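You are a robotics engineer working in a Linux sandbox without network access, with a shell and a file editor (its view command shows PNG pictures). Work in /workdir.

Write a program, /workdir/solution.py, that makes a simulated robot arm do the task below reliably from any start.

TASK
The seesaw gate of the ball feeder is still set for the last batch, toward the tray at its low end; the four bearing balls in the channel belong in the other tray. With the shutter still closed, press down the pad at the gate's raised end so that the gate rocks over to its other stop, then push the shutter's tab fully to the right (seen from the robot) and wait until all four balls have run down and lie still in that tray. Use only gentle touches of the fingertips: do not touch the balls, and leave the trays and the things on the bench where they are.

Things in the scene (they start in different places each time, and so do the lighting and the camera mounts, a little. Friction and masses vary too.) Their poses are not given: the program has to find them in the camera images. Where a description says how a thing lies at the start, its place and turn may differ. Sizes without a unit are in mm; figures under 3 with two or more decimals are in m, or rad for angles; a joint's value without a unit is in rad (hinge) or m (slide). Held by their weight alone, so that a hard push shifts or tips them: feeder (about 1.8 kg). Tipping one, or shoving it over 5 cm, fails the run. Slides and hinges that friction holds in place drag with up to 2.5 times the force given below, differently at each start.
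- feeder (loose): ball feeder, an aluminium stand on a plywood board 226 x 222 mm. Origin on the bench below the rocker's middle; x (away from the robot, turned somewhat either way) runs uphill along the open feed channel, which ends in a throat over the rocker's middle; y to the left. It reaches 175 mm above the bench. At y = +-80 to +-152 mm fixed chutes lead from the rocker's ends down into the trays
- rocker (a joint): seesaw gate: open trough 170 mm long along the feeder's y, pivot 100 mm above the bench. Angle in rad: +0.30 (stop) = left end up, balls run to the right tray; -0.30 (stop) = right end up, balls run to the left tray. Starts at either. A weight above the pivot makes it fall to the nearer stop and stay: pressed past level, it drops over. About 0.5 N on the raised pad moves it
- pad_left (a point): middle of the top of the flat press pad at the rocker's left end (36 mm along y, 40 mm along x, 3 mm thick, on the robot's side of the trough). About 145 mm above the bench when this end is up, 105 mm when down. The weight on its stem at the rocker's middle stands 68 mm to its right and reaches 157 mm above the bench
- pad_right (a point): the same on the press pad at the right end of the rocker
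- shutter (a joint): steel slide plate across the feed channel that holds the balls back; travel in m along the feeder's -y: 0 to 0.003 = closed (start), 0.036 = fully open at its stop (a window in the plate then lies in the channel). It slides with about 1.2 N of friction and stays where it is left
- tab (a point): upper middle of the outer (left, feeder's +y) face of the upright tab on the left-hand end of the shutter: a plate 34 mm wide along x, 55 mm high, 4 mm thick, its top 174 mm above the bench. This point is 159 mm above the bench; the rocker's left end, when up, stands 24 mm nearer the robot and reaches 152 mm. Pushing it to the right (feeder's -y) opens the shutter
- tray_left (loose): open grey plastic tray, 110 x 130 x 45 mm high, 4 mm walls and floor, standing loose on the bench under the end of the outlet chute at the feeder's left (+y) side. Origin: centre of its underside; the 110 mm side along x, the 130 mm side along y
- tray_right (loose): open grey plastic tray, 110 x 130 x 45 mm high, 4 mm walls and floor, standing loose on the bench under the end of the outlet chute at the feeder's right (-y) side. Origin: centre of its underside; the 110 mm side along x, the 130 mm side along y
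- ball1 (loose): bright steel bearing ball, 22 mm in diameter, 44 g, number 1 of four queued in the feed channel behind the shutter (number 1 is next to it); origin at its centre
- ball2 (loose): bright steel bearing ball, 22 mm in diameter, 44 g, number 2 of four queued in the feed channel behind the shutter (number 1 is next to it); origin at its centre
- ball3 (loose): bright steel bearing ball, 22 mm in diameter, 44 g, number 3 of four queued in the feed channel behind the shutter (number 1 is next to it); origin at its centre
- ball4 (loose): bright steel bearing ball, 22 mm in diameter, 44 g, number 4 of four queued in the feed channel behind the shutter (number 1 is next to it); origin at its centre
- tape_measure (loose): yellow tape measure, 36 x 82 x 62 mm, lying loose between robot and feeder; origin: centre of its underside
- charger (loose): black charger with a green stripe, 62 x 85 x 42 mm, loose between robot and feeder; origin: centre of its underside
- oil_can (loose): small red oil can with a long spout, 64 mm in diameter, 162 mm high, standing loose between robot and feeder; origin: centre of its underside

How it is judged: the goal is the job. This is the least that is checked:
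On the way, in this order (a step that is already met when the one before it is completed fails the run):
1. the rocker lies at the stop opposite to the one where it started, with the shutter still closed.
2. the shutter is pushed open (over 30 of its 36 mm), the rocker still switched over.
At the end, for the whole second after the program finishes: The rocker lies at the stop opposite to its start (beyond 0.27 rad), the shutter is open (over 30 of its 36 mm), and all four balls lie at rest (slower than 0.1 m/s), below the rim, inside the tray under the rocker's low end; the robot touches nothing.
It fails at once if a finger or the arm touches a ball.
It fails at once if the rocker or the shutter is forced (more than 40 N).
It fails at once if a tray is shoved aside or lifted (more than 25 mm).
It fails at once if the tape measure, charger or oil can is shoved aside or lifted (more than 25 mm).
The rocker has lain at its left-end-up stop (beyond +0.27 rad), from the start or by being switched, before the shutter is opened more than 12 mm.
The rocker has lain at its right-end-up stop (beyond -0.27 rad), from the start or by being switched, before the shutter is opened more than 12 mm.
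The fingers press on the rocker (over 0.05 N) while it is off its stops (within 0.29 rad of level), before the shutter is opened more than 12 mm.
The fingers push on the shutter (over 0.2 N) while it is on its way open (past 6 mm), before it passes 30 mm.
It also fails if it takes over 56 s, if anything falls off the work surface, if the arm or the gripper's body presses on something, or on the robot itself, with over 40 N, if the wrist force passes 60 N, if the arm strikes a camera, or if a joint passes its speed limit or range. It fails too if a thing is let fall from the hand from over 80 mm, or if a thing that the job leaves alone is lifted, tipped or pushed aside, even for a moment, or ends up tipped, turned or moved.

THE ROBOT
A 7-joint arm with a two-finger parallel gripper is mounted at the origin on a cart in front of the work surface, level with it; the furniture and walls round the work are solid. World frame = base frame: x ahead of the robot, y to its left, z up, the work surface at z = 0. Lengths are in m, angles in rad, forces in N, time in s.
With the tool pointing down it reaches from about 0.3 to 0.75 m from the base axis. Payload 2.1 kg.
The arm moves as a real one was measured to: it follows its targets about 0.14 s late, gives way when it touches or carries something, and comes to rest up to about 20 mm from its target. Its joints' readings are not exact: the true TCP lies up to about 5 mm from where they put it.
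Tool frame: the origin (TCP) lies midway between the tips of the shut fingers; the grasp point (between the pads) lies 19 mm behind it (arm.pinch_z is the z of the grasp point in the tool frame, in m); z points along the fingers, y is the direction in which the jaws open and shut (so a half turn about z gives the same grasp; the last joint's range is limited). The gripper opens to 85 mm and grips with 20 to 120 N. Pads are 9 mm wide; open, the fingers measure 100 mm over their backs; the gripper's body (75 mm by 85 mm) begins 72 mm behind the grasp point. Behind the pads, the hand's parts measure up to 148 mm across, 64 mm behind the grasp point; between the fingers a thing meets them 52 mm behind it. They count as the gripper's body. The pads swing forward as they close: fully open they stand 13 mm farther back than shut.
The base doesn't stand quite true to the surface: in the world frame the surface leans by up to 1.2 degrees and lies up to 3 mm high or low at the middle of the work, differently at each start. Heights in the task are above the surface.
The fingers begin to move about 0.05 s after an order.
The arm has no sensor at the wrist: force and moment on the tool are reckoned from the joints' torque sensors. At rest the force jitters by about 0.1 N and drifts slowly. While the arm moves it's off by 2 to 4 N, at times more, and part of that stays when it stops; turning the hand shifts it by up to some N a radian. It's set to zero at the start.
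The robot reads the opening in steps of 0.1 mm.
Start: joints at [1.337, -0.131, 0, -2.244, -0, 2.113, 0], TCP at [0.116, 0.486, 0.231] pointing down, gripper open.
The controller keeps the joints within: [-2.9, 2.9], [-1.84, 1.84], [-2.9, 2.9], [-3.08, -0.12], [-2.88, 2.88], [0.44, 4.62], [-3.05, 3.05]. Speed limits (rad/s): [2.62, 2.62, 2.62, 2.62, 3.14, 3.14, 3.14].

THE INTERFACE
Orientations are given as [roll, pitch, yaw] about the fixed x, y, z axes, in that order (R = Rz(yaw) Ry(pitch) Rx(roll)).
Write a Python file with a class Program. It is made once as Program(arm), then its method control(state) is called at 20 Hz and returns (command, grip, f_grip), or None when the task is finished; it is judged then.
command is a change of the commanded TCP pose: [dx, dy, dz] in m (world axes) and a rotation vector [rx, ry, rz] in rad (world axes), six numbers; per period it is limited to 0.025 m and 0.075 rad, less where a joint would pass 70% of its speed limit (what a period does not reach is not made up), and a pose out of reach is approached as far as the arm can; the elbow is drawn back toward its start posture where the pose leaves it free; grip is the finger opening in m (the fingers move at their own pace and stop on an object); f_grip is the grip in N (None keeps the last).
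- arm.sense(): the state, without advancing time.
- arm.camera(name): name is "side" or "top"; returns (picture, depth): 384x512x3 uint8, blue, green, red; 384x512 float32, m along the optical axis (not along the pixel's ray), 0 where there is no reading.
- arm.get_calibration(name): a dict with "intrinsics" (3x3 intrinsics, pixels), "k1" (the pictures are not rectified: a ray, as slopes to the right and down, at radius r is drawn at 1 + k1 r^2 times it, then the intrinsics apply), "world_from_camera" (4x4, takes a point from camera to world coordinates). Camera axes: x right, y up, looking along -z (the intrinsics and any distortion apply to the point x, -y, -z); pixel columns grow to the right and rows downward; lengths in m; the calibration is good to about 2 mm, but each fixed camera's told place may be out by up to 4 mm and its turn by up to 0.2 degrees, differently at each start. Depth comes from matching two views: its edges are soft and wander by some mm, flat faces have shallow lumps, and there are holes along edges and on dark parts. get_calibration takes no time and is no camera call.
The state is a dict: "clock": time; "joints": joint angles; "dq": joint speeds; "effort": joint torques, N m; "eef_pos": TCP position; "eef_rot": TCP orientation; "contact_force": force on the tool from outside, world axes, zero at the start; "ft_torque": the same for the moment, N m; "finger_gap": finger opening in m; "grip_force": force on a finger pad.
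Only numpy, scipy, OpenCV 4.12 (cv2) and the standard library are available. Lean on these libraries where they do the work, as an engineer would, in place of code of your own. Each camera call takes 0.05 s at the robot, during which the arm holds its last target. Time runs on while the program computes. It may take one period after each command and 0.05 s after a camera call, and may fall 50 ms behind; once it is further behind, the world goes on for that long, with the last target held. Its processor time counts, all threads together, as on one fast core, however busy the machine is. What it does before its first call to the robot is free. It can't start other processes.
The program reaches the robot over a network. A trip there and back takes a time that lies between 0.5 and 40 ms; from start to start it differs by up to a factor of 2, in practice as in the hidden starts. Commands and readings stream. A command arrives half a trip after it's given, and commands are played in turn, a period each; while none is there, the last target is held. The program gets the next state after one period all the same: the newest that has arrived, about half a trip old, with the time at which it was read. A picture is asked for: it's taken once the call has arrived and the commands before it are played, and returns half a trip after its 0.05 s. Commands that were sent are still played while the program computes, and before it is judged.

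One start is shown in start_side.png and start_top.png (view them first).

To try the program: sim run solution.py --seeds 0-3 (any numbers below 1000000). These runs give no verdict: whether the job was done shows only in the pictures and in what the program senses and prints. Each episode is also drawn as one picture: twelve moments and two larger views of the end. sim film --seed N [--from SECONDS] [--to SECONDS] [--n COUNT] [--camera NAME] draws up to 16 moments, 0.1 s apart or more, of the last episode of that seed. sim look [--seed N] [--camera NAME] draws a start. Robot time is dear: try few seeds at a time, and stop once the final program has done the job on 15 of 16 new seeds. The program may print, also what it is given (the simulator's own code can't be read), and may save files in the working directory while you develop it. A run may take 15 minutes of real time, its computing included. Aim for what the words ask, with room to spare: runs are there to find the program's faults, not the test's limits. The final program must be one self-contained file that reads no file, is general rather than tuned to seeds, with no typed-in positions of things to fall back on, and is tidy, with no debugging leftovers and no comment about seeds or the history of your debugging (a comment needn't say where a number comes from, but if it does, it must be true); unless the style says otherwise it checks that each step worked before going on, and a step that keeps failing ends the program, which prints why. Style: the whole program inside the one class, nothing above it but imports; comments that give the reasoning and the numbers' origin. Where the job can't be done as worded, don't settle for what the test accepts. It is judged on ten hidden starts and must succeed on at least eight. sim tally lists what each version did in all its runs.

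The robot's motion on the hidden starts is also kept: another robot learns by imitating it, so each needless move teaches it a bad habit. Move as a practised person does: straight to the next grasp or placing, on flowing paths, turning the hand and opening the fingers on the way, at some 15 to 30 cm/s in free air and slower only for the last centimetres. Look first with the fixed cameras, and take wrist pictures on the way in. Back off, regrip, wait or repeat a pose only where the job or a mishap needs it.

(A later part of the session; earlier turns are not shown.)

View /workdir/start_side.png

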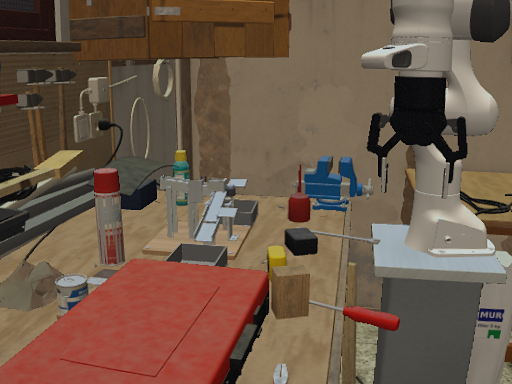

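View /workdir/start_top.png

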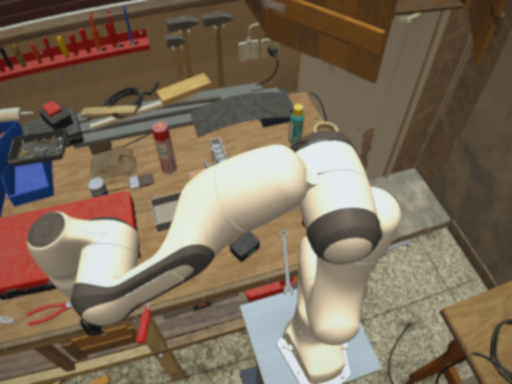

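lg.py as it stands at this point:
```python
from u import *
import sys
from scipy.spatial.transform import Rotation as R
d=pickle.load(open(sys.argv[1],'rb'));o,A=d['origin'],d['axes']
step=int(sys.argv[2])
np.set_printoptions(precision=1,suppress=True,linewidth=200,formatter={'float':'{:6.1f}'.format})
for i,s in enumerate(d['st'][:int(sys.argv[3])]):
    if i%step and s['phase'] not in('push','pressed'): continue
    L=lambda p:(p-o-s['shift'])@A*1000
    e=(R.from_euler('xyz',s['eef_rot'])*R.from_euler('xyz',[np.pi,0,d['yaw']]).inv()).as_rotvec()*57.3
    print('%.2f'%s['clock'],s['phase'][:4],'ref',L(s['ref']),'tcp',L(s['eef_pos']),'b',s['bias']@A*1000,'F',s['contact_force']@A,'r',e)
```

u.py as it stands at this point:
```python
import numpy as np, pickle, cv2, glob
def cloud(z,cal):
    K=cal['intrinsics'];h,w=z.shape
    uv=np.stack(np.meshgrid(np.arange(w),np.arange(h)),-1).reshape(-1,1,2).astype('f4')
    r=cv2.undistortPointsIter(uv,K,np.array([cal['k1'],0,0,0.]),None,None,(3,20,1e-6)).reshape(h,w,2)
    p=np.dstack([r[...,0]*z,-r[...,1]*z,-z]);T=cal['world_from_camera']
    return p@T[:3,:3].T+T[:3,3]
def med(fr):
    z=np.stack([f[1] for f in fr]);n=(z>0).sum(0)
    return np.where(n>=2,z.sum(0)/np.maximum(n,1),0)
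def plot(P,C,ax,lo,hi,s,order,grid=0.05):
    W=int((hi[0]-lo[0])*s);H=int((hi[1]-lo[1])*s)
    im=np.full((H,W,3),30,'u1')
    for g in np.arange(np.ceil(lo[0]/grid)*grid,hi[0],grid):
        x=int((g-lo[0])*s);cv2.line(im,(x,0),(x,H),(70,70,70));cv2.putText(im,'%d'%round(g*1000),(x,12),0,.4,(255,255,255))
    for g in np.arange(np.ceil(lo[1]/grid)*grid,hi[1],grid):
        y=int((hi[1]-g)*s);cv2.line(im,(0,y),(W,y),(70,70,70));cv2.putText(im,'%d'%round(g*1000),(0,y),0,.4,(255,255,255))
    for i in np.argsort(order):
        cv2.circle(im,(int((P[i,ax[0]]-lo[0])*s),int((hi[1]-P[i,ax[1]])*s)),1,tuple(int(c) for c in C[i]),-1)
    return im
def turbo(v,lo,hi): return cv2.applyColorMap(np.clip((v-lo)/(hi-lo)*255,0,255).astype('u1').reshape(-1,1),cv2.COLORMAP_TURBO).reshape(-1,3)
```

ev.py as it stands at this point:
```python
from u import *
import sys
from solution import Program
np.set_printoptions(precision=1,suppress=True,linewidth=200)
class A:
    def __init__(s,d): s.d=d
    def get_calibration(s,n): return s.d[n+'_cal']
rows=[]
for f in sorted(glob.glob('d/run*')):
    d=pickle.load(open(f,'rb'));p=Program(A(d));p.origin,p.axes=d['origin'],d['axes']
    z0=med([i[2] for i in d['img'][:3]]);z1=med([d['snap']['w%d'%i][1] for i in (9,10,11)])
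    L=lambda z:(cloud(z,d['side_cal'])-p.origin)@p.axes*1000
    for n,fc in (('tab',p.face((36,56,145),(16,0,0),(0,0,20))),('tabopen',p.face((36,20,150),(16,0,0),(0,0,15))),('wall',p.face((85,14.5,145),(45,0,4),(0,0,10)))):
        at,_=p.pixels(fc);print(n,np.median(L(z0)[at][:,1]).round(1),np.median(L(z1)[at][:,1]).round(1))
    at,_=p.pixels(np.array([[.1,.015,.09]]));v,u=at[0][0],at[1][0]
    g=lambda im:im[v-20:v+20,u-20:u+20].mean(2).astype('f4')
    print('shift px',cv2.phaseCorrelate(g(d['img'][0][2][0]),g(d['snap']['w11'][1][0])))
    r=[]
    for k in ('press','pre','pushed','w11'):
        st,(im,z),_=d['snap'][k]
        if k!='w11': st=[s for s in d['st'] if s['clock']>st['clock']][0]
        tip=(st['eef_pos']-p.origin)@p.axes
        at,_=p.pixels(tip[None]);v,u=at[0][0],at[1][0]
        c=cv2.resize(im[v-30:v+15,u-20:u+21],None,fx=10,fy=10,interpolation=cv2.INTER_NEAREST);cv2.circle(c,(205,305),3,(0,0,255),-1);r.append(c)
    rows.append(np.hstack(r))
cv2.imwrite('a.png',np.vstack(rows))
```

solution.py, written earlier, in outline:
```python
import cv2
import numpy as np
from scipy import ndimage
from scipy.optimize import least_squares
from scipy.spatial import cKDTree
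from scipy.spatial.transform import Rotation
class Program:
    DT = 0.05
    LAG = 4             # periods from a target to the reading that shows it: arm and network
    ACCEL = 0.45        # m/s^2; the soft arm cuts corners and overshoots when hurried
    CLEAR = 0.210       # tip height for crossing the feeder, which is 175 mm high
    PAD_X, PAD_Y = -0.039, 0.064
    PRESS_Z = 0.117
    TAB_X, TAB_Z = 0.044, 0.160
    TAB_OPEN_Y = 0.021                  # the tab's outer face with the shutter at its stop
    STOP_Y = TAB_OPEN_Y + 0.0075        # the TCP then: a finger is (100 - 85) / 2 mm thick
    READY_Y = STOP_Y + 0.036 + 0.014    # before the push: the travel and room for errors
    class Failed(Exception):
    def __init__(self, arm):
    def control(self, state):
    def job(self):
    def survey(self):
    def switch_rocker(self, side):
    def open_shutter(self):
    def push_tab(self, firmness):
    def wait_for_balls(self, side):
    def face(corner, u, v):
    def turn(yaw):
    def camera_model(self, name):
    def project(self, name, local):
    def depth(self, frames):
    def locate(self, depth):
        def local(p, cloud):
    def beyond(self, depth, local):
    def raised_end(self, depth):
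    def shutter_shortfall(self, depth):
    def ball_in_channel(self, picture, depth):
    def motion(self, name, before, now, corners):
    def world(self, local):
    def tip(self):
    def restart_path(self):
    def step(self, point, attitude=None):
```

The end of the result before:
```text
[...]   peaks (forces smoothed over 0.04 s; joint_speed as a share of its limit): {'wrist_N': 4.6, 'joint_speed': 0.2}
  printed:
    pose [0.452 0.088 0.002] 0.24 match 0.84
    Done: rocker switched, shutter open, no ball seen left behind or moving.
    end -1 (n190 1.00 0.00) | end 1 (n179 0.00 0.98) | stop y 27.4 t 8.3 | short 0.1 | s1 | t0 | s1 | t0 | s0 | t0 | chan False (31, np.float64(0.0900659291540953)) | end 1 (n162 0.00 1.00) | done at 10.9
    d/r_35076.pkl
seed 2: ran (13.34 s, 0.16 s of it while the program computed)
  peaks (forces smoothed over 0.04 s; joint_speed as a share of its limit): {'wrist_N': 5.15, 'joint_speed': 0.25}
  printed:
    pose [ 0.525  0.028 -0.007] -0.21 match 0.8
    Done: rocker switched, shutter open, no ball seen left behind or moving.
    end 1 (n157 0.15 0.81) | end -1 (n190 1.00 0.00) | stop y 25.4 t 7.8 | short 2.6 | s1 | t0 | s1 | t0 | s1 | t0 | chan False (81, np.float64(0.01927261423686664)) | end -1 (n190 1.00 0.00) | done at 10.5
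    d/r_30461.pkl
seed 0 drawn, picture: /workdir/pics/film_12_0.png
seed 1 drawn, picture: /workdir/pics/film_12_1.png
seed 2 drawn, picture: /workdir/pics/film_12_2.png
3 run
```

```bash
cd /workdir; python3 lg.py d/r_10162.pkl 2 185 | awk '$2!="push" || NR%2 || $1>8.1' | cut -c1-130;  python3 lg.py d/r_30461.pkl 2 165 | awk '$1>2.2 && ($2!="push" || NR%2|| $1>7.3)' | cut -c1-130
cat > ev.py <<'E'
from u import *
import sys,os
from solution import Program
np.set_printoptions(precision=1,suppress=True,linewidth=200)
class A:
    def __init__(s,d): s.d=d
    def get_calibration(s,n): return s.d[n+'_cal']
rows=[]
for f in sys.argv[1:]:
    d=pickle.load(open(f,'rb'));p=Program(A(d));p.origin,p.axes=d['origin'],d['axes']
    at,_=p.project('side',np.array([[.1,.015,.09]]));v,u=at[0][0],at[1][0]
    g=lambda im:im[v-20:v+20,u-20:u+20].mean(2).astype('f4')
    (sx,sy),c=cv2.phaseCorrelate(g(d['img'][0][2][0]),g(d['after'][-1][0][0]))
    S=d['st'];T=np.array([(s['eef_pos']-s['shift']-p.origin)@p.axes*1000 for s in S]);ph=np.array([s['phase'] for s in S])
    m=(T[:,2]<152)&(ph=='go');F=np.array([s['contact_force']@p.axes for s in S])
    pre=(ph=='go')&(T[:,0]>15)&(T[:,2]<180)
    print(f,'feeder shift px %.2f %.2f c %.2f'%(sx,sy,c),'pad x',T[m,0].min().round(),T[m,0].max().round(),'|y|',abs(T[m,1]).min().round(),abs(T[m,1]).max().round(),'zmin',T[:,2].min().round(),'pre y',T[pre,1].min().round(),'push x,z',T[ph=='push'][10:,[0,2]].min(0),T[ph=='push'][10:,[0,2]].max(0))
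    r=[]
    for n,(a,b),k in (('side',(d['img'][0][2][0],d['after'][-1][0][0]),0),('top',(None,d['after'][-1][1][0]),1)):
        at,_=p.project(n,np.array([[.02,0,.08]]));v,u=at[0][0],at[1][0]
        for im in (a,b):
            if im is not None: r.append(cv2.resize(im[v-55:v+65,u-80:u+80],None,fx=2,fy=2,interpolation=cv2.INTER_CUBIC))
    rows.append(np.hstack(r))
if len(rows)%2: rows.append(rows[0]*0)
cv2.imwrite('a.png',np.vstack([np.hstack(rows[i:i+2]) for i in range(0,len(rows),2)]))
E
python3 ev.py d/r_*
```

View /workdir/a.png

```text
0.04 go ref [-464.8  367.3  224.8] tcp [-465.4  367.8  224.8] b [   0.0    0.0    0.0] F [   0.1   -0.0    0.0] r [  -0.0    0.0  
0.53 go ref [-461.9  364.3  224.8] tcp [-465.3  367.8  224.8] b [  -0.0    0.0   -0.0] F [   0.0   -0.1   -0.1] r [  -0.0    0.0  
0.63 go ref [-455.7  358.0  224.8] tcp [-465.2  367.7  224.7] b [   0.0   -0.0    0.0] F [   0.1   -0.1    0.0] r [  -0.0    0.1  
0.73 go ref [-446.3  348.6  224.8] tcp [-463.5  366.6  223.5] b [   0.1   -0.2    0.1] F [  -0.7    1.8   -0.9] r [  -0.1    0.2  
0.83 go ref [-433.9  336.0  224.8] tcp [-458.0  363.5  221.2] b [   0.3   -0.4    0.3] F [  -3.0    2.1    1.7] r [  -0.2    0.5  
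0.93 go ref [-418.4  320.2  224.8] tcp [-448.2  356.8  219.2] b [   0.3   -0.7    0.5] F [  -2.1    1.3   -1.5] r [  -0.4    0.9  
1.03 go ref [-399.8  301.4  224.8] tcp [-435.1  346.0  219.3] b [   0.4   -1.0    0.6] F [  -1.8    2.4   -0.4] r [  -0.3    1.1  
1.13 go ref [-380.3  281.7  224.9] tcp [-419.7  331.4  220.7] b [   0.4   -1.2    0.7] F [  -1.6    2.7   -1.7] r [  -0.1    1.2  
1.23 go ref [-360.8  261.9  224.9] tcp [-401.7  312.9  222.0] b [   0.4   -1.4    0.8] F [  -0.8    0.7   -1.2] r [   0.2    1.2  
1.33 go ref [-341.3  242.2  224.9] tcp [-381.0  291.9  222.6] b [   0.5   -1.6    0.8] F [  -0.6    1.1   -0.4] r [   0.2    1.2  
1.43 go ref [-321.8  222.4  224.9] tcp [-360.3  270.4  222.7] b [   0.4   -1.8    0.8] F [   0.1    0.9   -0.2] r [   0.3    1.2  
1.53 go ref [-302.3  202.7  224.9] tcp [-341.1  249.7  222.9] b [   0.4   -1.9    0.9] F [  -1.3    0.2   -0.8] r [   0.4    1.2  
1.63 go ref [-282.8  182.9  224.9] tcp [-322.4  229.8  222.9] b [   0.4   -2.0    0.9] F [   1.5    0.1   -0.4] r [   0.4    1.2  
1.73 go ref [-263.3  163.2  224.9] tcp [-302.7  209.8  223.0] b [   0.5   -2.2    0.9] F [   2.4    0.9   -1.3] r [   0.3    1.1  
1.83 go ref [-243.8  143.4  224.9] tcp [-282.6  189.4  222.9] b [   0.5   -2.3    1.0] F [   0.9    0.7   -0.8] r [   0.3    1.1  
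1.93 go ref [-224.3  123.7  224.9] tcp [-262.9  169.1  222.9] b [   0.5   -2.4    1.0] F [   1.8    0.2   -0.0] r [   0.4    1.1  
2.03 go ref [-204.8  103.9  224.9] tcp [-243.5  149.0  223.1] b [   0.4   -2.5    1.1] F [   2.0   -0.2   -1.0] r [   0.4    1.0  
2.13 go ref [-185.3   84.1  224.9] tcp [-224.1  129.0  223.3] b [   0.4   -2.6    1.1] F [   2.7    0.0   -1.6] r [   0.5    0.8  
2.23 go ref [-165.8   64.4  224.9] tcp [-204.7  108.7  223.3] b [   0.4   -2.7    1.1] F [   1.4   -1.1   -0.8] r [   0.5    0.7  
2.33 go ref [-146.3   44.6  225.0] tcp [-186.4   87.6  222.9] b [   0.5   -2.8    1.1] F [   3.4   -1.3   -1.7] r [   0.5    0.8  
2.43 go ref [-126.8   24.9  225.0] tcp [-170.2   65.9  222.5] b [   0.5   -2.8    1.2] F [   2.7   -1.4   -0.0] r [   0.6    0.9  
2.53 go ref [-107.3    5.1  225.0] tcp [-154.1   45.4  223.8] b [   0.6   -2.8    1.2] F [   1.5   -2.7   -0.2] r [   0.9    0.7  
2.63 go ref [ -88.0  -14.4  225.0] tcp [-136.0   26.7  226.4] b [   0.8   -2.8    1.2] F [   4.0   -3.0   -0.8] r [   1.2    0.2  
2.73 go ref [ -71.2  -31.3  224.6] tcp [-116.9    8.3  227.4] b [   1.0   -2.9    1.2] F [   3.2   -3.5   -1.0] r [   1.5   -0.2  
2.83 go ref [ -58.0  -44.7  220.1] tcp [ -97.9  -10.7  226.4] b [   1.3   -3.0    1.1] F [   3.2   -2.9   -0.7] r [   1.6   -0.3  
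2.93 go ref [ -48.7  -54.2  211.2] tcp [ -79.9  -29.0  224.0] b [   1.6   -3.1    1.1] F [   4.3   -2.0    0.3] r [   1.6   -0.4  
3.03 go ref [ -42.4  -60.5  197.8] tcp [ -64.3  -44.7  219.5] b [   2.0   -3.1    1.2] F [   5.0   -2.8   -0.0] r [   1.2   -0.4  
3.13 go ref [ -39.4  -63.6  181.1] tcp [ -52.9  -55.7  211.8] b [   2.2   -3.1    1.1] F [   4.2   -5.7    0.7] r [   0.7   -0.3  
3.23 go ref [ -39.0  -64.0  167.9] tcp [ -45.1  -62.1  200.0] b [   2.3   -3.0    1.1] F [   4.1   -4.0    1.7] r [   0.1   -0.3  
3.33 go ref [ -39.0  -64.0  159.1] tcp [ -39.7  -65.4  185.5] b [   2.4   -2.9    0.7] F [   3.8   -3.5    1.3] r [  -0.4   -0.2  
3.43 go ref [ -39.0  -64.0  153.9] tcp [ -37.6  -66.9  169.5] b [   2.2   -2.5    0.4] F [   3.3   -4.4   -0.5] r [  -0.7    0.1  
3.53 go ref [ -39.0  -64.0  148.9] tcp [ -38.5  -67.6  156.0] b [   2.1   -2.0    0.8] F [   3.4   -3.0   -0.8] r [  -0.9    0.5  
3.63 go ref [ -39.0  -64.0  143.9] tcp [ -39.0  -67.3  149.8] b [   2.1   -1.4    1.5] F [   4.6   -5.6   -1.1] r [  -1.0    0.8  
3.73 go ref [ -39.0  -64.0  139.0] tcp [ -38.4  -66.2  148.3] b [   2.0   -0.9    1.8] F [   3.8   -4.6   -0.3] r [  -1.0    0.7  
3.83 go ref [ -39.0  -64.0  134.0] tcp [ -37.8  -65.7  146.7] b [   1.8   -0.6    1.4] F [   3.9   -5.6    1.8] r [  -0.9    0.5  
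3.93 go ref [ -39.0  -64.0  129.1] tcp [ -37.8  -65.9  142.2] b [   1.6   -0.3    0.8] F [   2.5   -4.1    2.0] r [  -0.8    0.3  
4.03 go ref [ -39.0  -64.0  124.1] tcp [ -38.6  -66.1  135.7] b [   1.5    0.0    0.5] F [   3.5   -3.2    1.5] r [  -0.7    0.2  
4.13 go ref [ -39.0  -64.0  119.2] tcp [ -39.4  -65.6  129.4] b [   1.6    0.4    0.4] F [   5.1   -4.8    0.9] r [  -0.7    0.3  
4.23 go ref [ -39.0  -64.0  117.0] tcp [ -39.4  -64.7  124.1] b [   1.7    0.5    0.4] F [   5.1   -4.4    1.0] r [  -0.7    0.4  
4.33 go ref [ -39.0  -64.0  117.8] tcp [ -39.0  -64.4  119.8] b [   1.7    0.6    0.3] F [   3.3   -4.1   -0.8] r [  -0.8    0.5  
4.43 go ref [ -39.0  -64.0  122.0] tcp [ -39.1  -64.9  117.2] b [   1.7    0.8    0.2] F [   3.7   -3.6   -0.8] r [  -0.9    0.6  
4.53 go ref [ -39.0  -64.0  130.9] tcp [ -39.0  -65.3  117.2] b [   1.7    1.0    0.2] F [   4.0   -4.5    0.3] r [  -1.0    0.6  
4.63 go ref [ -39.0  -64.0  144.3] tcp [ -37.6  -65.1  118.5] b [   1.6    1.1    0.5] F [   2.2   -4.4   -1.0] r [  -1.1    0.5  
4.73 go ref [ -39.0  -64.0  162.1] tcp [ -36.2  -64.7  123.1] b [   1.5    1.1    0.9] F [   3.3   -4.1   -2.9] r [  -1.1    0.5  
4.83 go ref [ -38.1  -62.4  181.2] tcp [ -35.9  -64.3  134.4] b [   1.4    1.2    1.2] F [   4.2   -3.9   -3.7] r [  -1.1    0.8  
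4.93 go ref [ -35.1  -56.7  195.3] tcp [ -35.0  -63.7  153.0] b [   1.2    1.2    1.6] F [   3.6   -3.2   -3.9] r [  -1.0    0.8  
5.03 go ref [ -30.0  -47.1  204.5] tcp [ -33.5  -62.3  175.2] b [   1.0    1.1    2.0] F [   5.2   -4.4   -0.5] r [  -1.0    0.6  
5.13 go ref [ -22.4  -32.7  209.4] tcp [ -31.9  -58.6  194.7] b [   0.8    1.2    2.1] F [   3.7   -5.5   -1.2] r [  -0.9    0.0  
5.23 go ref [ -12.8  -14.7  210.0] tcp [ -29.1  -49.9  207.4] b [   0.7    1.3    2.0] F [   3.7   -5.4   -0.6] r [  -0.6   -0.6  
5.33 go ref [  -1.5    6.6  210.0] tcp [ -24.7  -37.0  213.4] b [   0.7    1.4    1.9] F [   1.8   -5.2   -1.5] r [  -0.4   -1.2  
5.43 go ref [  10.2   28.5  210.0] tcp [ -19.1  -21.6  214.9] b [   0.9    1.6    1.8] F [   3.4   -8.3   -0.6] r [  -0.4   -1.3  
5.53 go ref [  21.4   49.5  210.0] tcp [  -9.4   -2.2  214.8] b [   1.0    1.8    1.7] F [   2.8   -6.4   -0.9] r [  -0.4   -1.4  
5.63 go ref [  30.5   66.6  209.7] tcp [   4.0   20.6  213.8] b [   1.2    2.0    1.6] F [   2.5   -5.0   -0.4] r [  -0.5   -1.4  
5.73 go ref [  37.2   79.3  205.5] tcp [  17.5   43.5  211.5] b [   1.4    2.3    1.5] F [   3.5   -5.2    1.7] r [  -0.6   -1.4  
5.83 go ref [  41.5   87.3  196.9] tcp [  28.1   62.6  207.6] b [   1.6    2.5    1.6] F [   3.9   -3.5   -0.5] r [  -0.7   -1.3  
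5.93 go ref [  43.7   91.5  183.4] tcp [  35.8   76.0  202.0] b [   1.7    2.7    1.8] F [   3.9   -4.7   -0.2] r [  -0.8   -1.0  
6.03 go ref [  44.0   91.8  170.8] tcp [  39.9   83.7  194.9] b [   1.8    3.0    1.9] F [   3.7   -3.3    0.6] r [  -0.8   -0.5  
6.13 go ref [  44.0   88.1  163.0] tcp [  41.9   87.4  184.7] b [   1.9    3.3    1.9] F [   3.6   -5.1    0.5] r [  -0.9   -0.1  
6.23 go ref [  44.0   81.0  160.1] tcp [  44.0   88.9  172.5] b [   2.0    3.7    1.7] F [   4.0   -5.2    0.2] r [  -1.0    0.1  
6.47 push ref [  44.0   74.0  160.0] tcp [  45.1   84.7  154.8] b [   1.7    3.7    2.3] F [   2.9   -2.9    0.4] r [  -1.1    0.8
6.57 push ref [  44.0   69.5  160.0] tcp [  46.8   81.0  155.4] b [   1.3    3.3    3.2] F [   2.8   -2.9   -1.5] r [  -1.1    0.8
6.67 push ref [  44.0   65.0  160.0] tcp [  48.8   77.6  157.4] b [   0.5    2.7    3.8] F [   3.1   -1.3   -0.9] r [  -1.1    0.6
6.77 push ref [  44.0   60.5  160.0] tcp [  49.4   73.3  158.4] b [  -0.5    2.0    4.1] F [   3.0   -2.5   -1.9] r [  -1.1    0.5
6.87 push ref [  44.0   56.0  160.0] tcp [  48.1   68.0  158.2] b [  -1.3    1.4    4.4] F [   2.7   -0.9   -1.4] r [  -1.1    0.7
6.97 push ref [  44.0   51.5  160.0] tcp [  46.8   62.7  158.1] b [  -1.9    1.0    4.8] F [   3.4   -2.9   -0.6] r [  -1.1    0.8
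7.07 push ref [  44.0   47.0  160.0] tcp [  46.7   59.3  158.2] b [  -2.4    0.5    5.1] F [   3.6   -0.5   -2.6] r [  -1.1    0.7
7.17 push ref [  44.0   43.1  160.0] tcp [  46.7   56.9  158.2] b [  -2.9   -0.4    5.4] F [   4.5    1.0   -1.3] r [  -1.0    0.7
7.27 push ref [  44.0   40.2  160.0] tcp [  46.6   52.6  158.2] b [  -3.4   -1.6    5.8] F [   5.3    1.6   -2.3] r [  -1.0    0.7
7.37 push ref [  44.0   37.9  160.0] tcp [  46.6   46.9  158.2] b [  -3.9   -2.5    6.2] F [   5.0   -0.2   -2.5] r [  -1.0    0.7
7.47 push ref [  44.0   36.2  160.0] tcp [  46.5   42.0  158.3] b [  -4.5   -3.0    6.5] F [   7.0   -1.0   -3.9] r [  -1.0    0.7
7.57 push ref [  44.0   34.8  160.0] tcp [  46.3   39.3  158.5] b [  -5.0   -3.3    6.9] F [   6.4    0.7   -2.5] r [  -1.0    0.6
7.67 push ref [  44.0   33.6  160.0] tcp [  45.9   37.9  158.9] b [  -5.5   -3.7    7.2] F [   6.9    1.4   -3.3] r [  -1.0    0.6
7.77 push ref [  44.0   32.4  160.0] tcp [  45.5   36.7  159.4] b [  -5.9   -4.1    7.4] F [   7.1    1.6   -3.7] r [  -1.0    0.6
7.87 push ref [  44.0   31.2  160.0] tcp [  45.3   35.1  159.6] b [  -6.2   -4.5    7.5] F [   7.2    1.0   -2.6] r [  -0.9    0.6
7.97 push ref [  44.0   30.0  160.0] tcp [  45.2   33.4  159.6] b [  -6.5   -4.7    7.6] F [   6.4   -0.1   -2.8] r [  -0.9    0.6
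8.07 push ref [  44.0   28.8  160.0] tcp [  45.2   31.8  159.6] b [  -6.8   -4.9    7.7] F [   6.5    0.5   -2.4] r [  -0.9    0.5
8.12 push ref [  44.0   28.2  160.0] tcp [  45.2   31.2  159.6] b [  -6.9   -5.0    7.7] F [   6.7    0.7   -2.5] r [  -0.9    0.5
8.17 push ref [  44.0   27.6  160.0] tcp [  45.1   30.5  159.6] b [  -7.0   -5.0    7.8] F [   6.3    0.5   -2.4] r [  -0.9    0.5
8.22 push ref [  44.0   27.0  160.0] tcp [  45.0   29.9  159.8] b [  -7.1   -5.1    7.8] F [   5.9    0.2   -2.0] r [  -0.9    0.5
8.27 push ref [  44.0   26.4  160.0] tcp [  44.9   29.3  159.8] b [  -7.3   -5.1    7.8] F [   5.4   -0.2   -1.9] r [  -0.9    0.5
8.32 push ref [  44.0   25.8  160.0] tcp [  44.8   28.7  159.9] b [  -7.4   -5.2    7.8] F [   5.5    1.5   -2.4] r [  -0.9    0.5
8.37 push ref [  44.0   25.2  160.0] tcp [  44.8   28.6  159.9] b [  -7.5   -5.3    7.8] F [   5.5    0.6   -1.1] r [  -0.9    0.5
8.42 push ref [  44.0   24.6  160.0] tcp [  44.8   28.7  159.9] b [  -7.5   -5.5    7.8] F [   5.2    0.8   -1.2] r [  -0.9    0.5
8.47 push ref [  44.0   24.0  160.0] tcp [  44.7   28.6  160.0] b [  -7.6   -5.7    7.8] F [   5.8    1.2   -1.8] r [  -0.8    0.4
8.52 push ref [  44.0   23.4  160.0] tcp [  44.6   28.5  160.1] b [  -7.7   -0.0    7.8] F [   5.9    1.2   -1.9] r [  -0.8    0.4
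8.62 back ref [  44.5   30.1  161.3] tcp [  44.4   28.0  160.1] b [  -7.7    0.0    7.8] F [   5.7    1.3   -2.5] r [  -0.7    0.4
8.72 back ref [  44.3   35.0  165.6] tcp [  44.2   28.2  160.4] b [  -7.6    0.1    7.8] F [   4.1   -3.6   -0.5] r [  -0.7    0.3
8.82 back ref [  44.1   39.2  172.2] tcp [  44.1   30.0  161.8] b [  -7.6    0.1    7.7] F [   3.7   -3.7   -1.5] r [  -0.7    0.2
8.92 back ref [  44.0   40.9  179.8] tcp [  43.3   32.7  165.0] b [  -7.5    0.3    7.7] F [   4.3   -5.3   -1.6] r [  -0.7    0.0
9.02 back ref [  44.0   40.4  188.0] tcp [  42.0   36.2  170.8] b [  -7.2    0.7    7.9] F [   2.5   -6.1   -3.0] r [  -0.6    0.0
9.12 back ref [  44.0   39.1  199.5] tcp [  41.8   39.6  179.3] b [  -7.0    0.9    8.0] F [   3.7   -4.7   -2.0] r [  -0.6   -0.0
9.22 back ref [  44.0   37.3  215.3] tcp [  42.4   40.7  189.0] b [  -6.9    0.9    7.9] F [   3.4   -4.5   -2.1] r [  -0.6   -0.1
9.32 back ref [  44.0   35.7  230.5] tcp [  42.4   40.2  199.4] b [  -6.8    0.8    7.9] F [   3.9   -2.6   -1.8] r [  -0.6   -0.0
9.42 back ref [  44.0   34.5  241.3] tcp [  42.0   38.6  212.4] b [  -6.7    0.8    8.1] F [   3.7   -5.4   -3.6] r [  -0.6    0.1
9.52 back ref [  44.0   33.7  247.8] tcp [  42.2   37.0  228.5] b [  -6.5    0.6    8.3] F [   4.0   -4.5   -2.7] r [  -0.5    0.1
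9.62 back ref [  44.0   33.5  250.0] tcp [  42.6   35.7  244.0] b [  -6.3    0.4    8.0] F [   4.9   -4.5   -1.5] r [  -0.5   -0.1
9.97 back ref [  44.0   33.5  250.0] tcp [  42.4   34.4  254.3] b [  -6.3    0.4    8.0] F [   4.7   -5.3   -0.6] r [  -0.5   -0.4
2.26 go ref [-118.9  116.8  225.4] tcp [-175.1  146.5  226.8] b [   1.4   -2.0    1.1] F [  -2.3   -1.3    0.1] r [   1.2    0.7  
2.36 go ref [ -96.1  101.7  225.3] tcp [-152.0  131.2  227.8] b [   1.6   -2.0    1.0] F [  -1.4   -1.4   -0.6] r [   1.4    0.4  
2.46 go ref [ -76.5   88.7  224.7] tcp [-128.7  115.8  227.0] b [   1.8   -2.0    1.0] F [  -2.7   -1.6   -1.7] r [   1.3    0.3  
2.56 go ref [ -61.0   78.5  219.9] tcp [-106.2  100.7  225.7] b [   2.0   -2.0    1.0] F [  -1.9   -0.1    0.3] r [   1.0    0.2  
2.66 go ref [ -50.1   71.3  210.8] tcp [ -84.9   86.6  224.0] b [   2.4   -1.9    1.0] F [  -3.2   -1.3    1.6] r [   0.5    0.0  
2.76 go ref [ -42.8   66.5  197.2] tcp [ -66.4   74.3  220.1] b [   2.7   -1.7    1.0] F [  -1.7    0.7    0.1] r [  -0.1   -0.2  
2.86 go ref [ -39.5   64.3  180.6] tcp [ -53.5   66.4  212.2] b [   2.9   -1.5    0.9] F [  -1.7   -1.5    0.5] r [  -0.4   -0.2  
2.96 go ref [ -39.0   64.0  167.6] tcp [ -45.6   62.9  199.6] b [   3.0   -1.3    0.8] F [  -1.9   -1.5    0.7] r [  -0.6   -0.2  
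3.06 go ref [ -39.0   64.0  158.9] tcp [ -39.9   61.2  184.5] b [   3.1   -1.1    0.5] F [  -1.6   -1.9    1.6] r [  -0.7   -0.1  
3.16 go ref [ -39.0   64.0  153.7] tcp [ -36.6   60.2  168.8] b [   2.9   -0.6    0.3] F [  -0.3   -1.2    2.1] r [  -1.0    0.1  
3.26 go ref [ -39.0   64.0  148.8] tcp [ -36.6   60.1  155.5] b [   2.4    0.0    0.7] F [  -0.8   -2.2    0.7] r [  -1.3    0.4  
3.36 go ref [ -39.0   64.0  143.9] tcp [ -37.7   61.5  148.7] b [   2.2    0.5    1.5] F [   0.8   -0.8    1.4] r [  -1.4    0.5  
3.46 go ref [ -39.0   64.0  138.9] tcp [ -37.8   62.6  147.4] b [   2.0    0.8    2.0] F [   0.8   -1.9    1.3] r [  -1.4    0.5  
3.56 go ref [ -39.0   64.0  134.0] tcp [ -37.6   62.8  146.4] b [   1.7    1.0    1.7] F [   0.2   -1.5    3.0] r [  -1.3    0.4  
3.66 go ref [ -39.0   64.0  129.0] tcp [ -37.7   63.2  142.8] b [   1.5    1.2    1.0] F [  -0.9   -1.8    2.2] r [  -1.0    0.1  
3.76 go ref [ -39.0   64.0  124.1] tcp [ -38.3   63.3  136.5] b [   1.3    1.3    0.5] F [  -2.2   -1.7    3.0] r [  -1.0    0.1  
3.86 go ref [ -39.0   64.0  119.2] tcp [ -39.1   62.8  129.4] b [   1.3    1.5    0.3] F [  -0.9   -1.0    2.3] r [  -1.1    0.2  
3.96 go ref [ -39.0   64.0  117.0] tcp [ -39.2   62.5  123.5] b [   1.4    1.8    0.4] F [  -1.6   -1.7    1.6] r [  -1.1    0.3  
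4.06 go ref [ -39.0   64.1  117.8] tcp [ -38.8   62.6  119.0] b [   1.3    2.1    0.5] F [   0.6   -2.0    1.2] r [  -1.2    0.4  
4.16 go ref [ -39.0   64.3  122.1] tcp [ -39.0   62.7  116.7] b [   1.3    2.4    0.6] F [  -0.3   -2.6    1.8] r [  -1.3    0.4  
4.26 go ref [ -39.0   65.0  131.0] tcp [ -39.0   63.1  116.6] b [   1.3    2.6    0.7] F [  -0.8   -2.2    2.5] r [  -1.2    0.4  
4.36 go ref [ -38.9   65.9  144.5] tcp [ -37.7   64.0  117.9] b [   1.3    2.6    1.0] F [  -0.2   -1.7    0.9] r [  -1.2    0.3  
4.46 go ref [ -35.5   68.2  158.7] tcp [ -35.8   65.6  122.8] b [   1.1    2.6    1.4] F [  -0.4   -0.3   -1.4] r [  -1.0    0.1  
4.56 go ref [ -28.2   71.5  167.2] tcp [ -35.3   67.5  134.1] b [   0.9    2.5    2.1] F [  -0.2   -0.5   -1.4] r [  -0.8    0.2  
4.66 go ref [ -16.3   76.1  171.0] tcp [ -33.7   70.1  151.0] b [   0.7    2.4    2.7] F [  -1.9   -2.1   -2.1] r [  -0.5    0.1  
4.76 go ref [  -0.1   82.1  169.8] tcp [ -28.8   72.8  167.9] b [   0.7    2.3    2.8] F [  -2.8   -1.3   -2.0] r [  -0.2   -0.3  
4.86 go ref [  16.3   88.0  167.7] tcp [ -20.0   75.3  177.9] b [   0.8    2.3    2.6] F [  -2.1   -2.3    0.5] r [  -0.1   -0.9  
4.96 go ref [  29.6   91.9  165.7] tcp [  -9.2   77.7  178.4] b [   1.1    2.5    2.2] F [  -3.7   -2.9    0.8] r [  -0.3   -1.3  
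5.06 go ref [  38.7   90.7  163.6] tcp [   5.3   82.5  173.3] b [   1.9    2.8    1.8] F [  -3.5   -3.3    0.1] r [  -0.5   -1.3  
5.16 go ref [  43.3   84.5  161.4] tcp [  22.7   88.5  166.9] b [   2.8    3.3    1.5] F [  -1.3   -1.3    1.5] r [  -0.7   -1.3  
5.26 go ref [  44.0   78.5  160.0] tcp [  37.3   90.7  160.5] b [   3.1    3.4    1.8] F [  -1.2   -1.2   -0.3] r [  -1.0   -1.0  
5.31 push ref [  44.0   76.3  160.0] tcp [  42.4   89.5  157.8] b [   3.1    3.3    2.1] F [  -1.5    0.3    0.3] r [  -1.2   -0.9
5.50 push ref [  44.0   71.8  160.0] tcp [  49.4   77.3  154.7] b [   2.2    4.0    3.2] F [  -1.8   -0.6    0.2] r [  -1.4   -0.5
5.60 push ref [  44.0   67.2  160.0] tcp [  49.6   74.8  155.8] b [   1.1    4.4    4.1] F [  -1.5   -0.4   -0.6] r [  -1.3   -0.4
5.70 push ref [  44.0   62.7  160.0] tcp [  49.1   75.3  157.2] b [   0.2    4.0    4.6] F [  -1.0   -0.6    0.2] r [  -1.3   -0.4
5.80 push ref [  44.0   58.3  160.0] tcp [  49.9   72.7  158.1] b [  -0.9    3.0    5.0] F [  -1.9    0.2    0.7] r [  -1.2   -0.4
5.90 push ref [  44.0   53.8  160.0] tcp [  50.8   66.0  158.2] b [  -2.1    2.3    5.3] F [  -2.9    1.5    0.3] r [  -1.2   -0.3
6.00 push ref [  44.0   49.2  160.0] tcp [  50.4   59.0  158.0] b [  -3.3    2.1    5.7] F [   1.1    2.3   -1.1] r [  -1.2   -0.2
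6.10 push ref [  44.0   44.9  160.0] tcp [  49.7   56.5  158.6] b [  -4.4    1.7    6.0] F [   1.3    3.6   -2.5] r [  -1.1   -0.1
6.20 push ref [  44.0   41.6  160.0] tcp [  48.8   55.4  159.1] b [  -5.3    0.7    6.2] F [   2.6    3.5   -1.8] r [  -1.0   -0.1
6.30 push ref [  44.0   39.0  160.0] tcp [  48.2   51.5  159.4] b [  -6.2   -0.7    6.3] F [   3.8    1.6   -2.3] r [  -0.9   -0.0
6.40 push ref [  44.0   37.0  160.0] tcp [  48.1   45.4  159.4] b [  -7.1   -1.7    6.4] F [   1.6    3.0   -1.4] r [  -0.9   -0.0
6.50 push ref [  44.0   35.5  160.0] tcp [  47.9   40.2  159.5] b [  -8.0   -2.1    6.6] F [  -0.1    1.0   -2.2] r [  -0.8    0.0
6.60 push ref [  44.0   34.2  160.0] tcp [  46.8   38.1  160.0] b [  -8.7   -2.3    6.6] F [   0.5    1.6   -1.6] r [  -0.8    0.0
6.70 push ref [  44.0   33.0  160.0] tcp [  45.5   37.9  160.4] b [  -9.2   -2.8    6.5] F [   1.9    1.7   -1.9] r [  -0.7    0.1
6.80 push ref [  44.0   31.8  160.0] tcp [  44.9   37.2  160.6] b [  -9.4   -3.5    6.4] F [   3.1    2.2   -2.1] r [  -0.6    0.0
6.90 push ref [  44.0   30.6  160.0] tcp [  44.9   35.4  160.6] b [  -9.6   -4.1    6.2] F [   1.6    2.9   -0.9] r [  -0.6    0.0
7.00 push ref [  44.0   29.4  160.0] tcp [  44.9   33.2  160.6] b [  -9.8   -4.5    6.1] F [   1.2    2.2    0.3] r [  -0.6    0.0
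7.10 push ref [  44.0   28.2  160.0] tcp [  44.9   31.7  160.6] b [ -10.0   -4.7    5.9] F [   0.6    1.7   -0.4] r [  -0.5    0.0
7.20 push ref [  44.0   27.0  160.0] tcp [  44.9   30.7  160.6] b [ -10.2   -5.0    5.8] F [  -0.4    2.8    0.3] r [  -0.5   -0.0
7.30 push ref [  44.0   25.8  160.0] tcp [  44.9   29.7  160.6] b [ -10.4   -5.4    5.6] F [  -0.0    2.4    0.3] r [  -0.4   -0.1
7.35 push ref [  44.0   25.2  160.0] tcp [  44.9   29.1  160.6] b [ -10.5   -5.5    5.6] F [  -0.2    3.6   -0.3] r [  -0.4   -0.1
7.40 push ref [  44.0   24.6  160.0] tcp [  44.9   28.4  160.6] b [ -10.7   -5.7    5.5] F [   0.4    4.1   -0.0] r [  -0.4   -0.1
7.45 push ref [  44.0   24.0  160.0] tcp [  44.9   27.6  160.7] b [ -10.8   -5.8    5.4] F [   0.7    3.6   -0.7] r [  -0.4   -0.1
7.50 push ref [  44.0   23.4  160.0] tcp [  44.9   26.8  160.7] b [ -10.9   -5.9    5.3] F [   0.1    3.4   -0.7] r [  -0.3   -0.1
7.55 push ref [  44.0   22.8  160.0] tcp [  44.9   26.1  160.7] b [ -11.0   -6.0    5.2] F [   0.1    2.3   -0.2] r [  -0.3   -0.1
7.60 push ref [  44.0   22.2  160.0] tcp [  44.8   25.6  160.6] b [ -11.1   -6.2    5.2] F [   0.1    4.2    0.0] r [  -0.3   -0.1
7.65 push ref [  44.0   21.6  160.0] tcp [  44.6   25.6  160.7] b [ -11.1   -6.3    5.1] F [   0.1    3.0    0.0] r [  -0.3   -0.1
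7.70 push ref [  44.0   21.0  160.0] tcp [  44.5   25.5  160.7] b [ -11.2   -6.6    5.0] F [   0.4    3.3   -0.5] r [  -0.3   -0.2
7.75 push ref [  44.0   20.4  160.0] tcp [  44.4   25.5  160.7] b [ -11.2    0.0    4.9] F [   1.2    3.8   -1.2] r [  -0.2   -0.2
7.85 back ref [  44.4   27.2  161.9] tcp [  44.3   25.2  160.7] b [ -11.2    0.0    4.9] F [   0.4    4.6   -0.9] r [  -0.2   -0.2
7.95 back ref [  44.2   32.1  166.0] tcp [  43.8   25.7  160.8] b [ -11.1    0.0    4.9] F [  -1.2   -2.0   -0.1] r [  -0.2   -0.2
8.05 back ref [  44.1   36.4  172.5] tcp [  42.5   28.5  161.1] b [ -10.9   -0.1    5.0] F [   0.2   -1.0   -0.1] r [  -0.1   -0.2
8.15 back ref [  44.0   38.3  180.0] tcp [  40.5   32.0  163.0] b [ -10.5   -0.2    5.3] F [  -0.8   -3.2   -1.0] r [  -0.0   -0.1
8.25 back ref [  44.0   38.1  188.2] tcp [  39.0   35.4  168.3] b [  -9.9   -0.0    5.8] F [  -1.8   -1.8   -1.9] r [   0.1   -0.0
8.35 back ref [  44.0   37.2  199.7] tcp [  39.0   38.8  177.4] b [  -9.4   -0.1    6.1] F [  -1.5   -1.7   -1.6] r [   0.1   -0.0
8.45 back ref [  44.0   36.0  215.6] tcp [  40.0   40.4  187.7] b [  -9.1   -0.2    6.2] F [   0.7   -0.9   -2.2] r [   0.2   -0.1
8.55 back ref [  44.0   34.9  230.6] tcp [  40.4   39.6  198.2] b [  -8.9   -0.3    6.2] F [  -1.9   -2.1   -3.2] r [   0.3   -0.1
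8.65 back ref [  44.0   34.1  241.4] tcp [  40.3   37.5  210.7] b [  -8.7   -0.4    6.5] F [  -0.2   -2.0   -1.6] r [   0.3    0.0
d/r_10162.pkl feeder shift px 0.52 -0.29 c 0.76 pad x -40.0 -36.0 |y| 64.0 68.0 zmin 117.0 pre y 88.0 push x,z [ 44.6 158.1] [ 47.4 160.1]
d/r_30461.pkl feeder shift px 0.36 0.07 c 0.94 pad x -39.0 -34.0 |y| 61.0 70.0 zmin 117.0 pre y 88.0 push x,z [ 44.4 158. ] [ 50.8 160.7]
d/r_35076.pkl feeder shift px 0.33 0.02 c 0.98 pad x -41.0 -36.0 |y| 64.0 67.0 zmin 117.0 pre y 89.0 push x,z [ 44.9 157.8] [ 48.  160.2]
```

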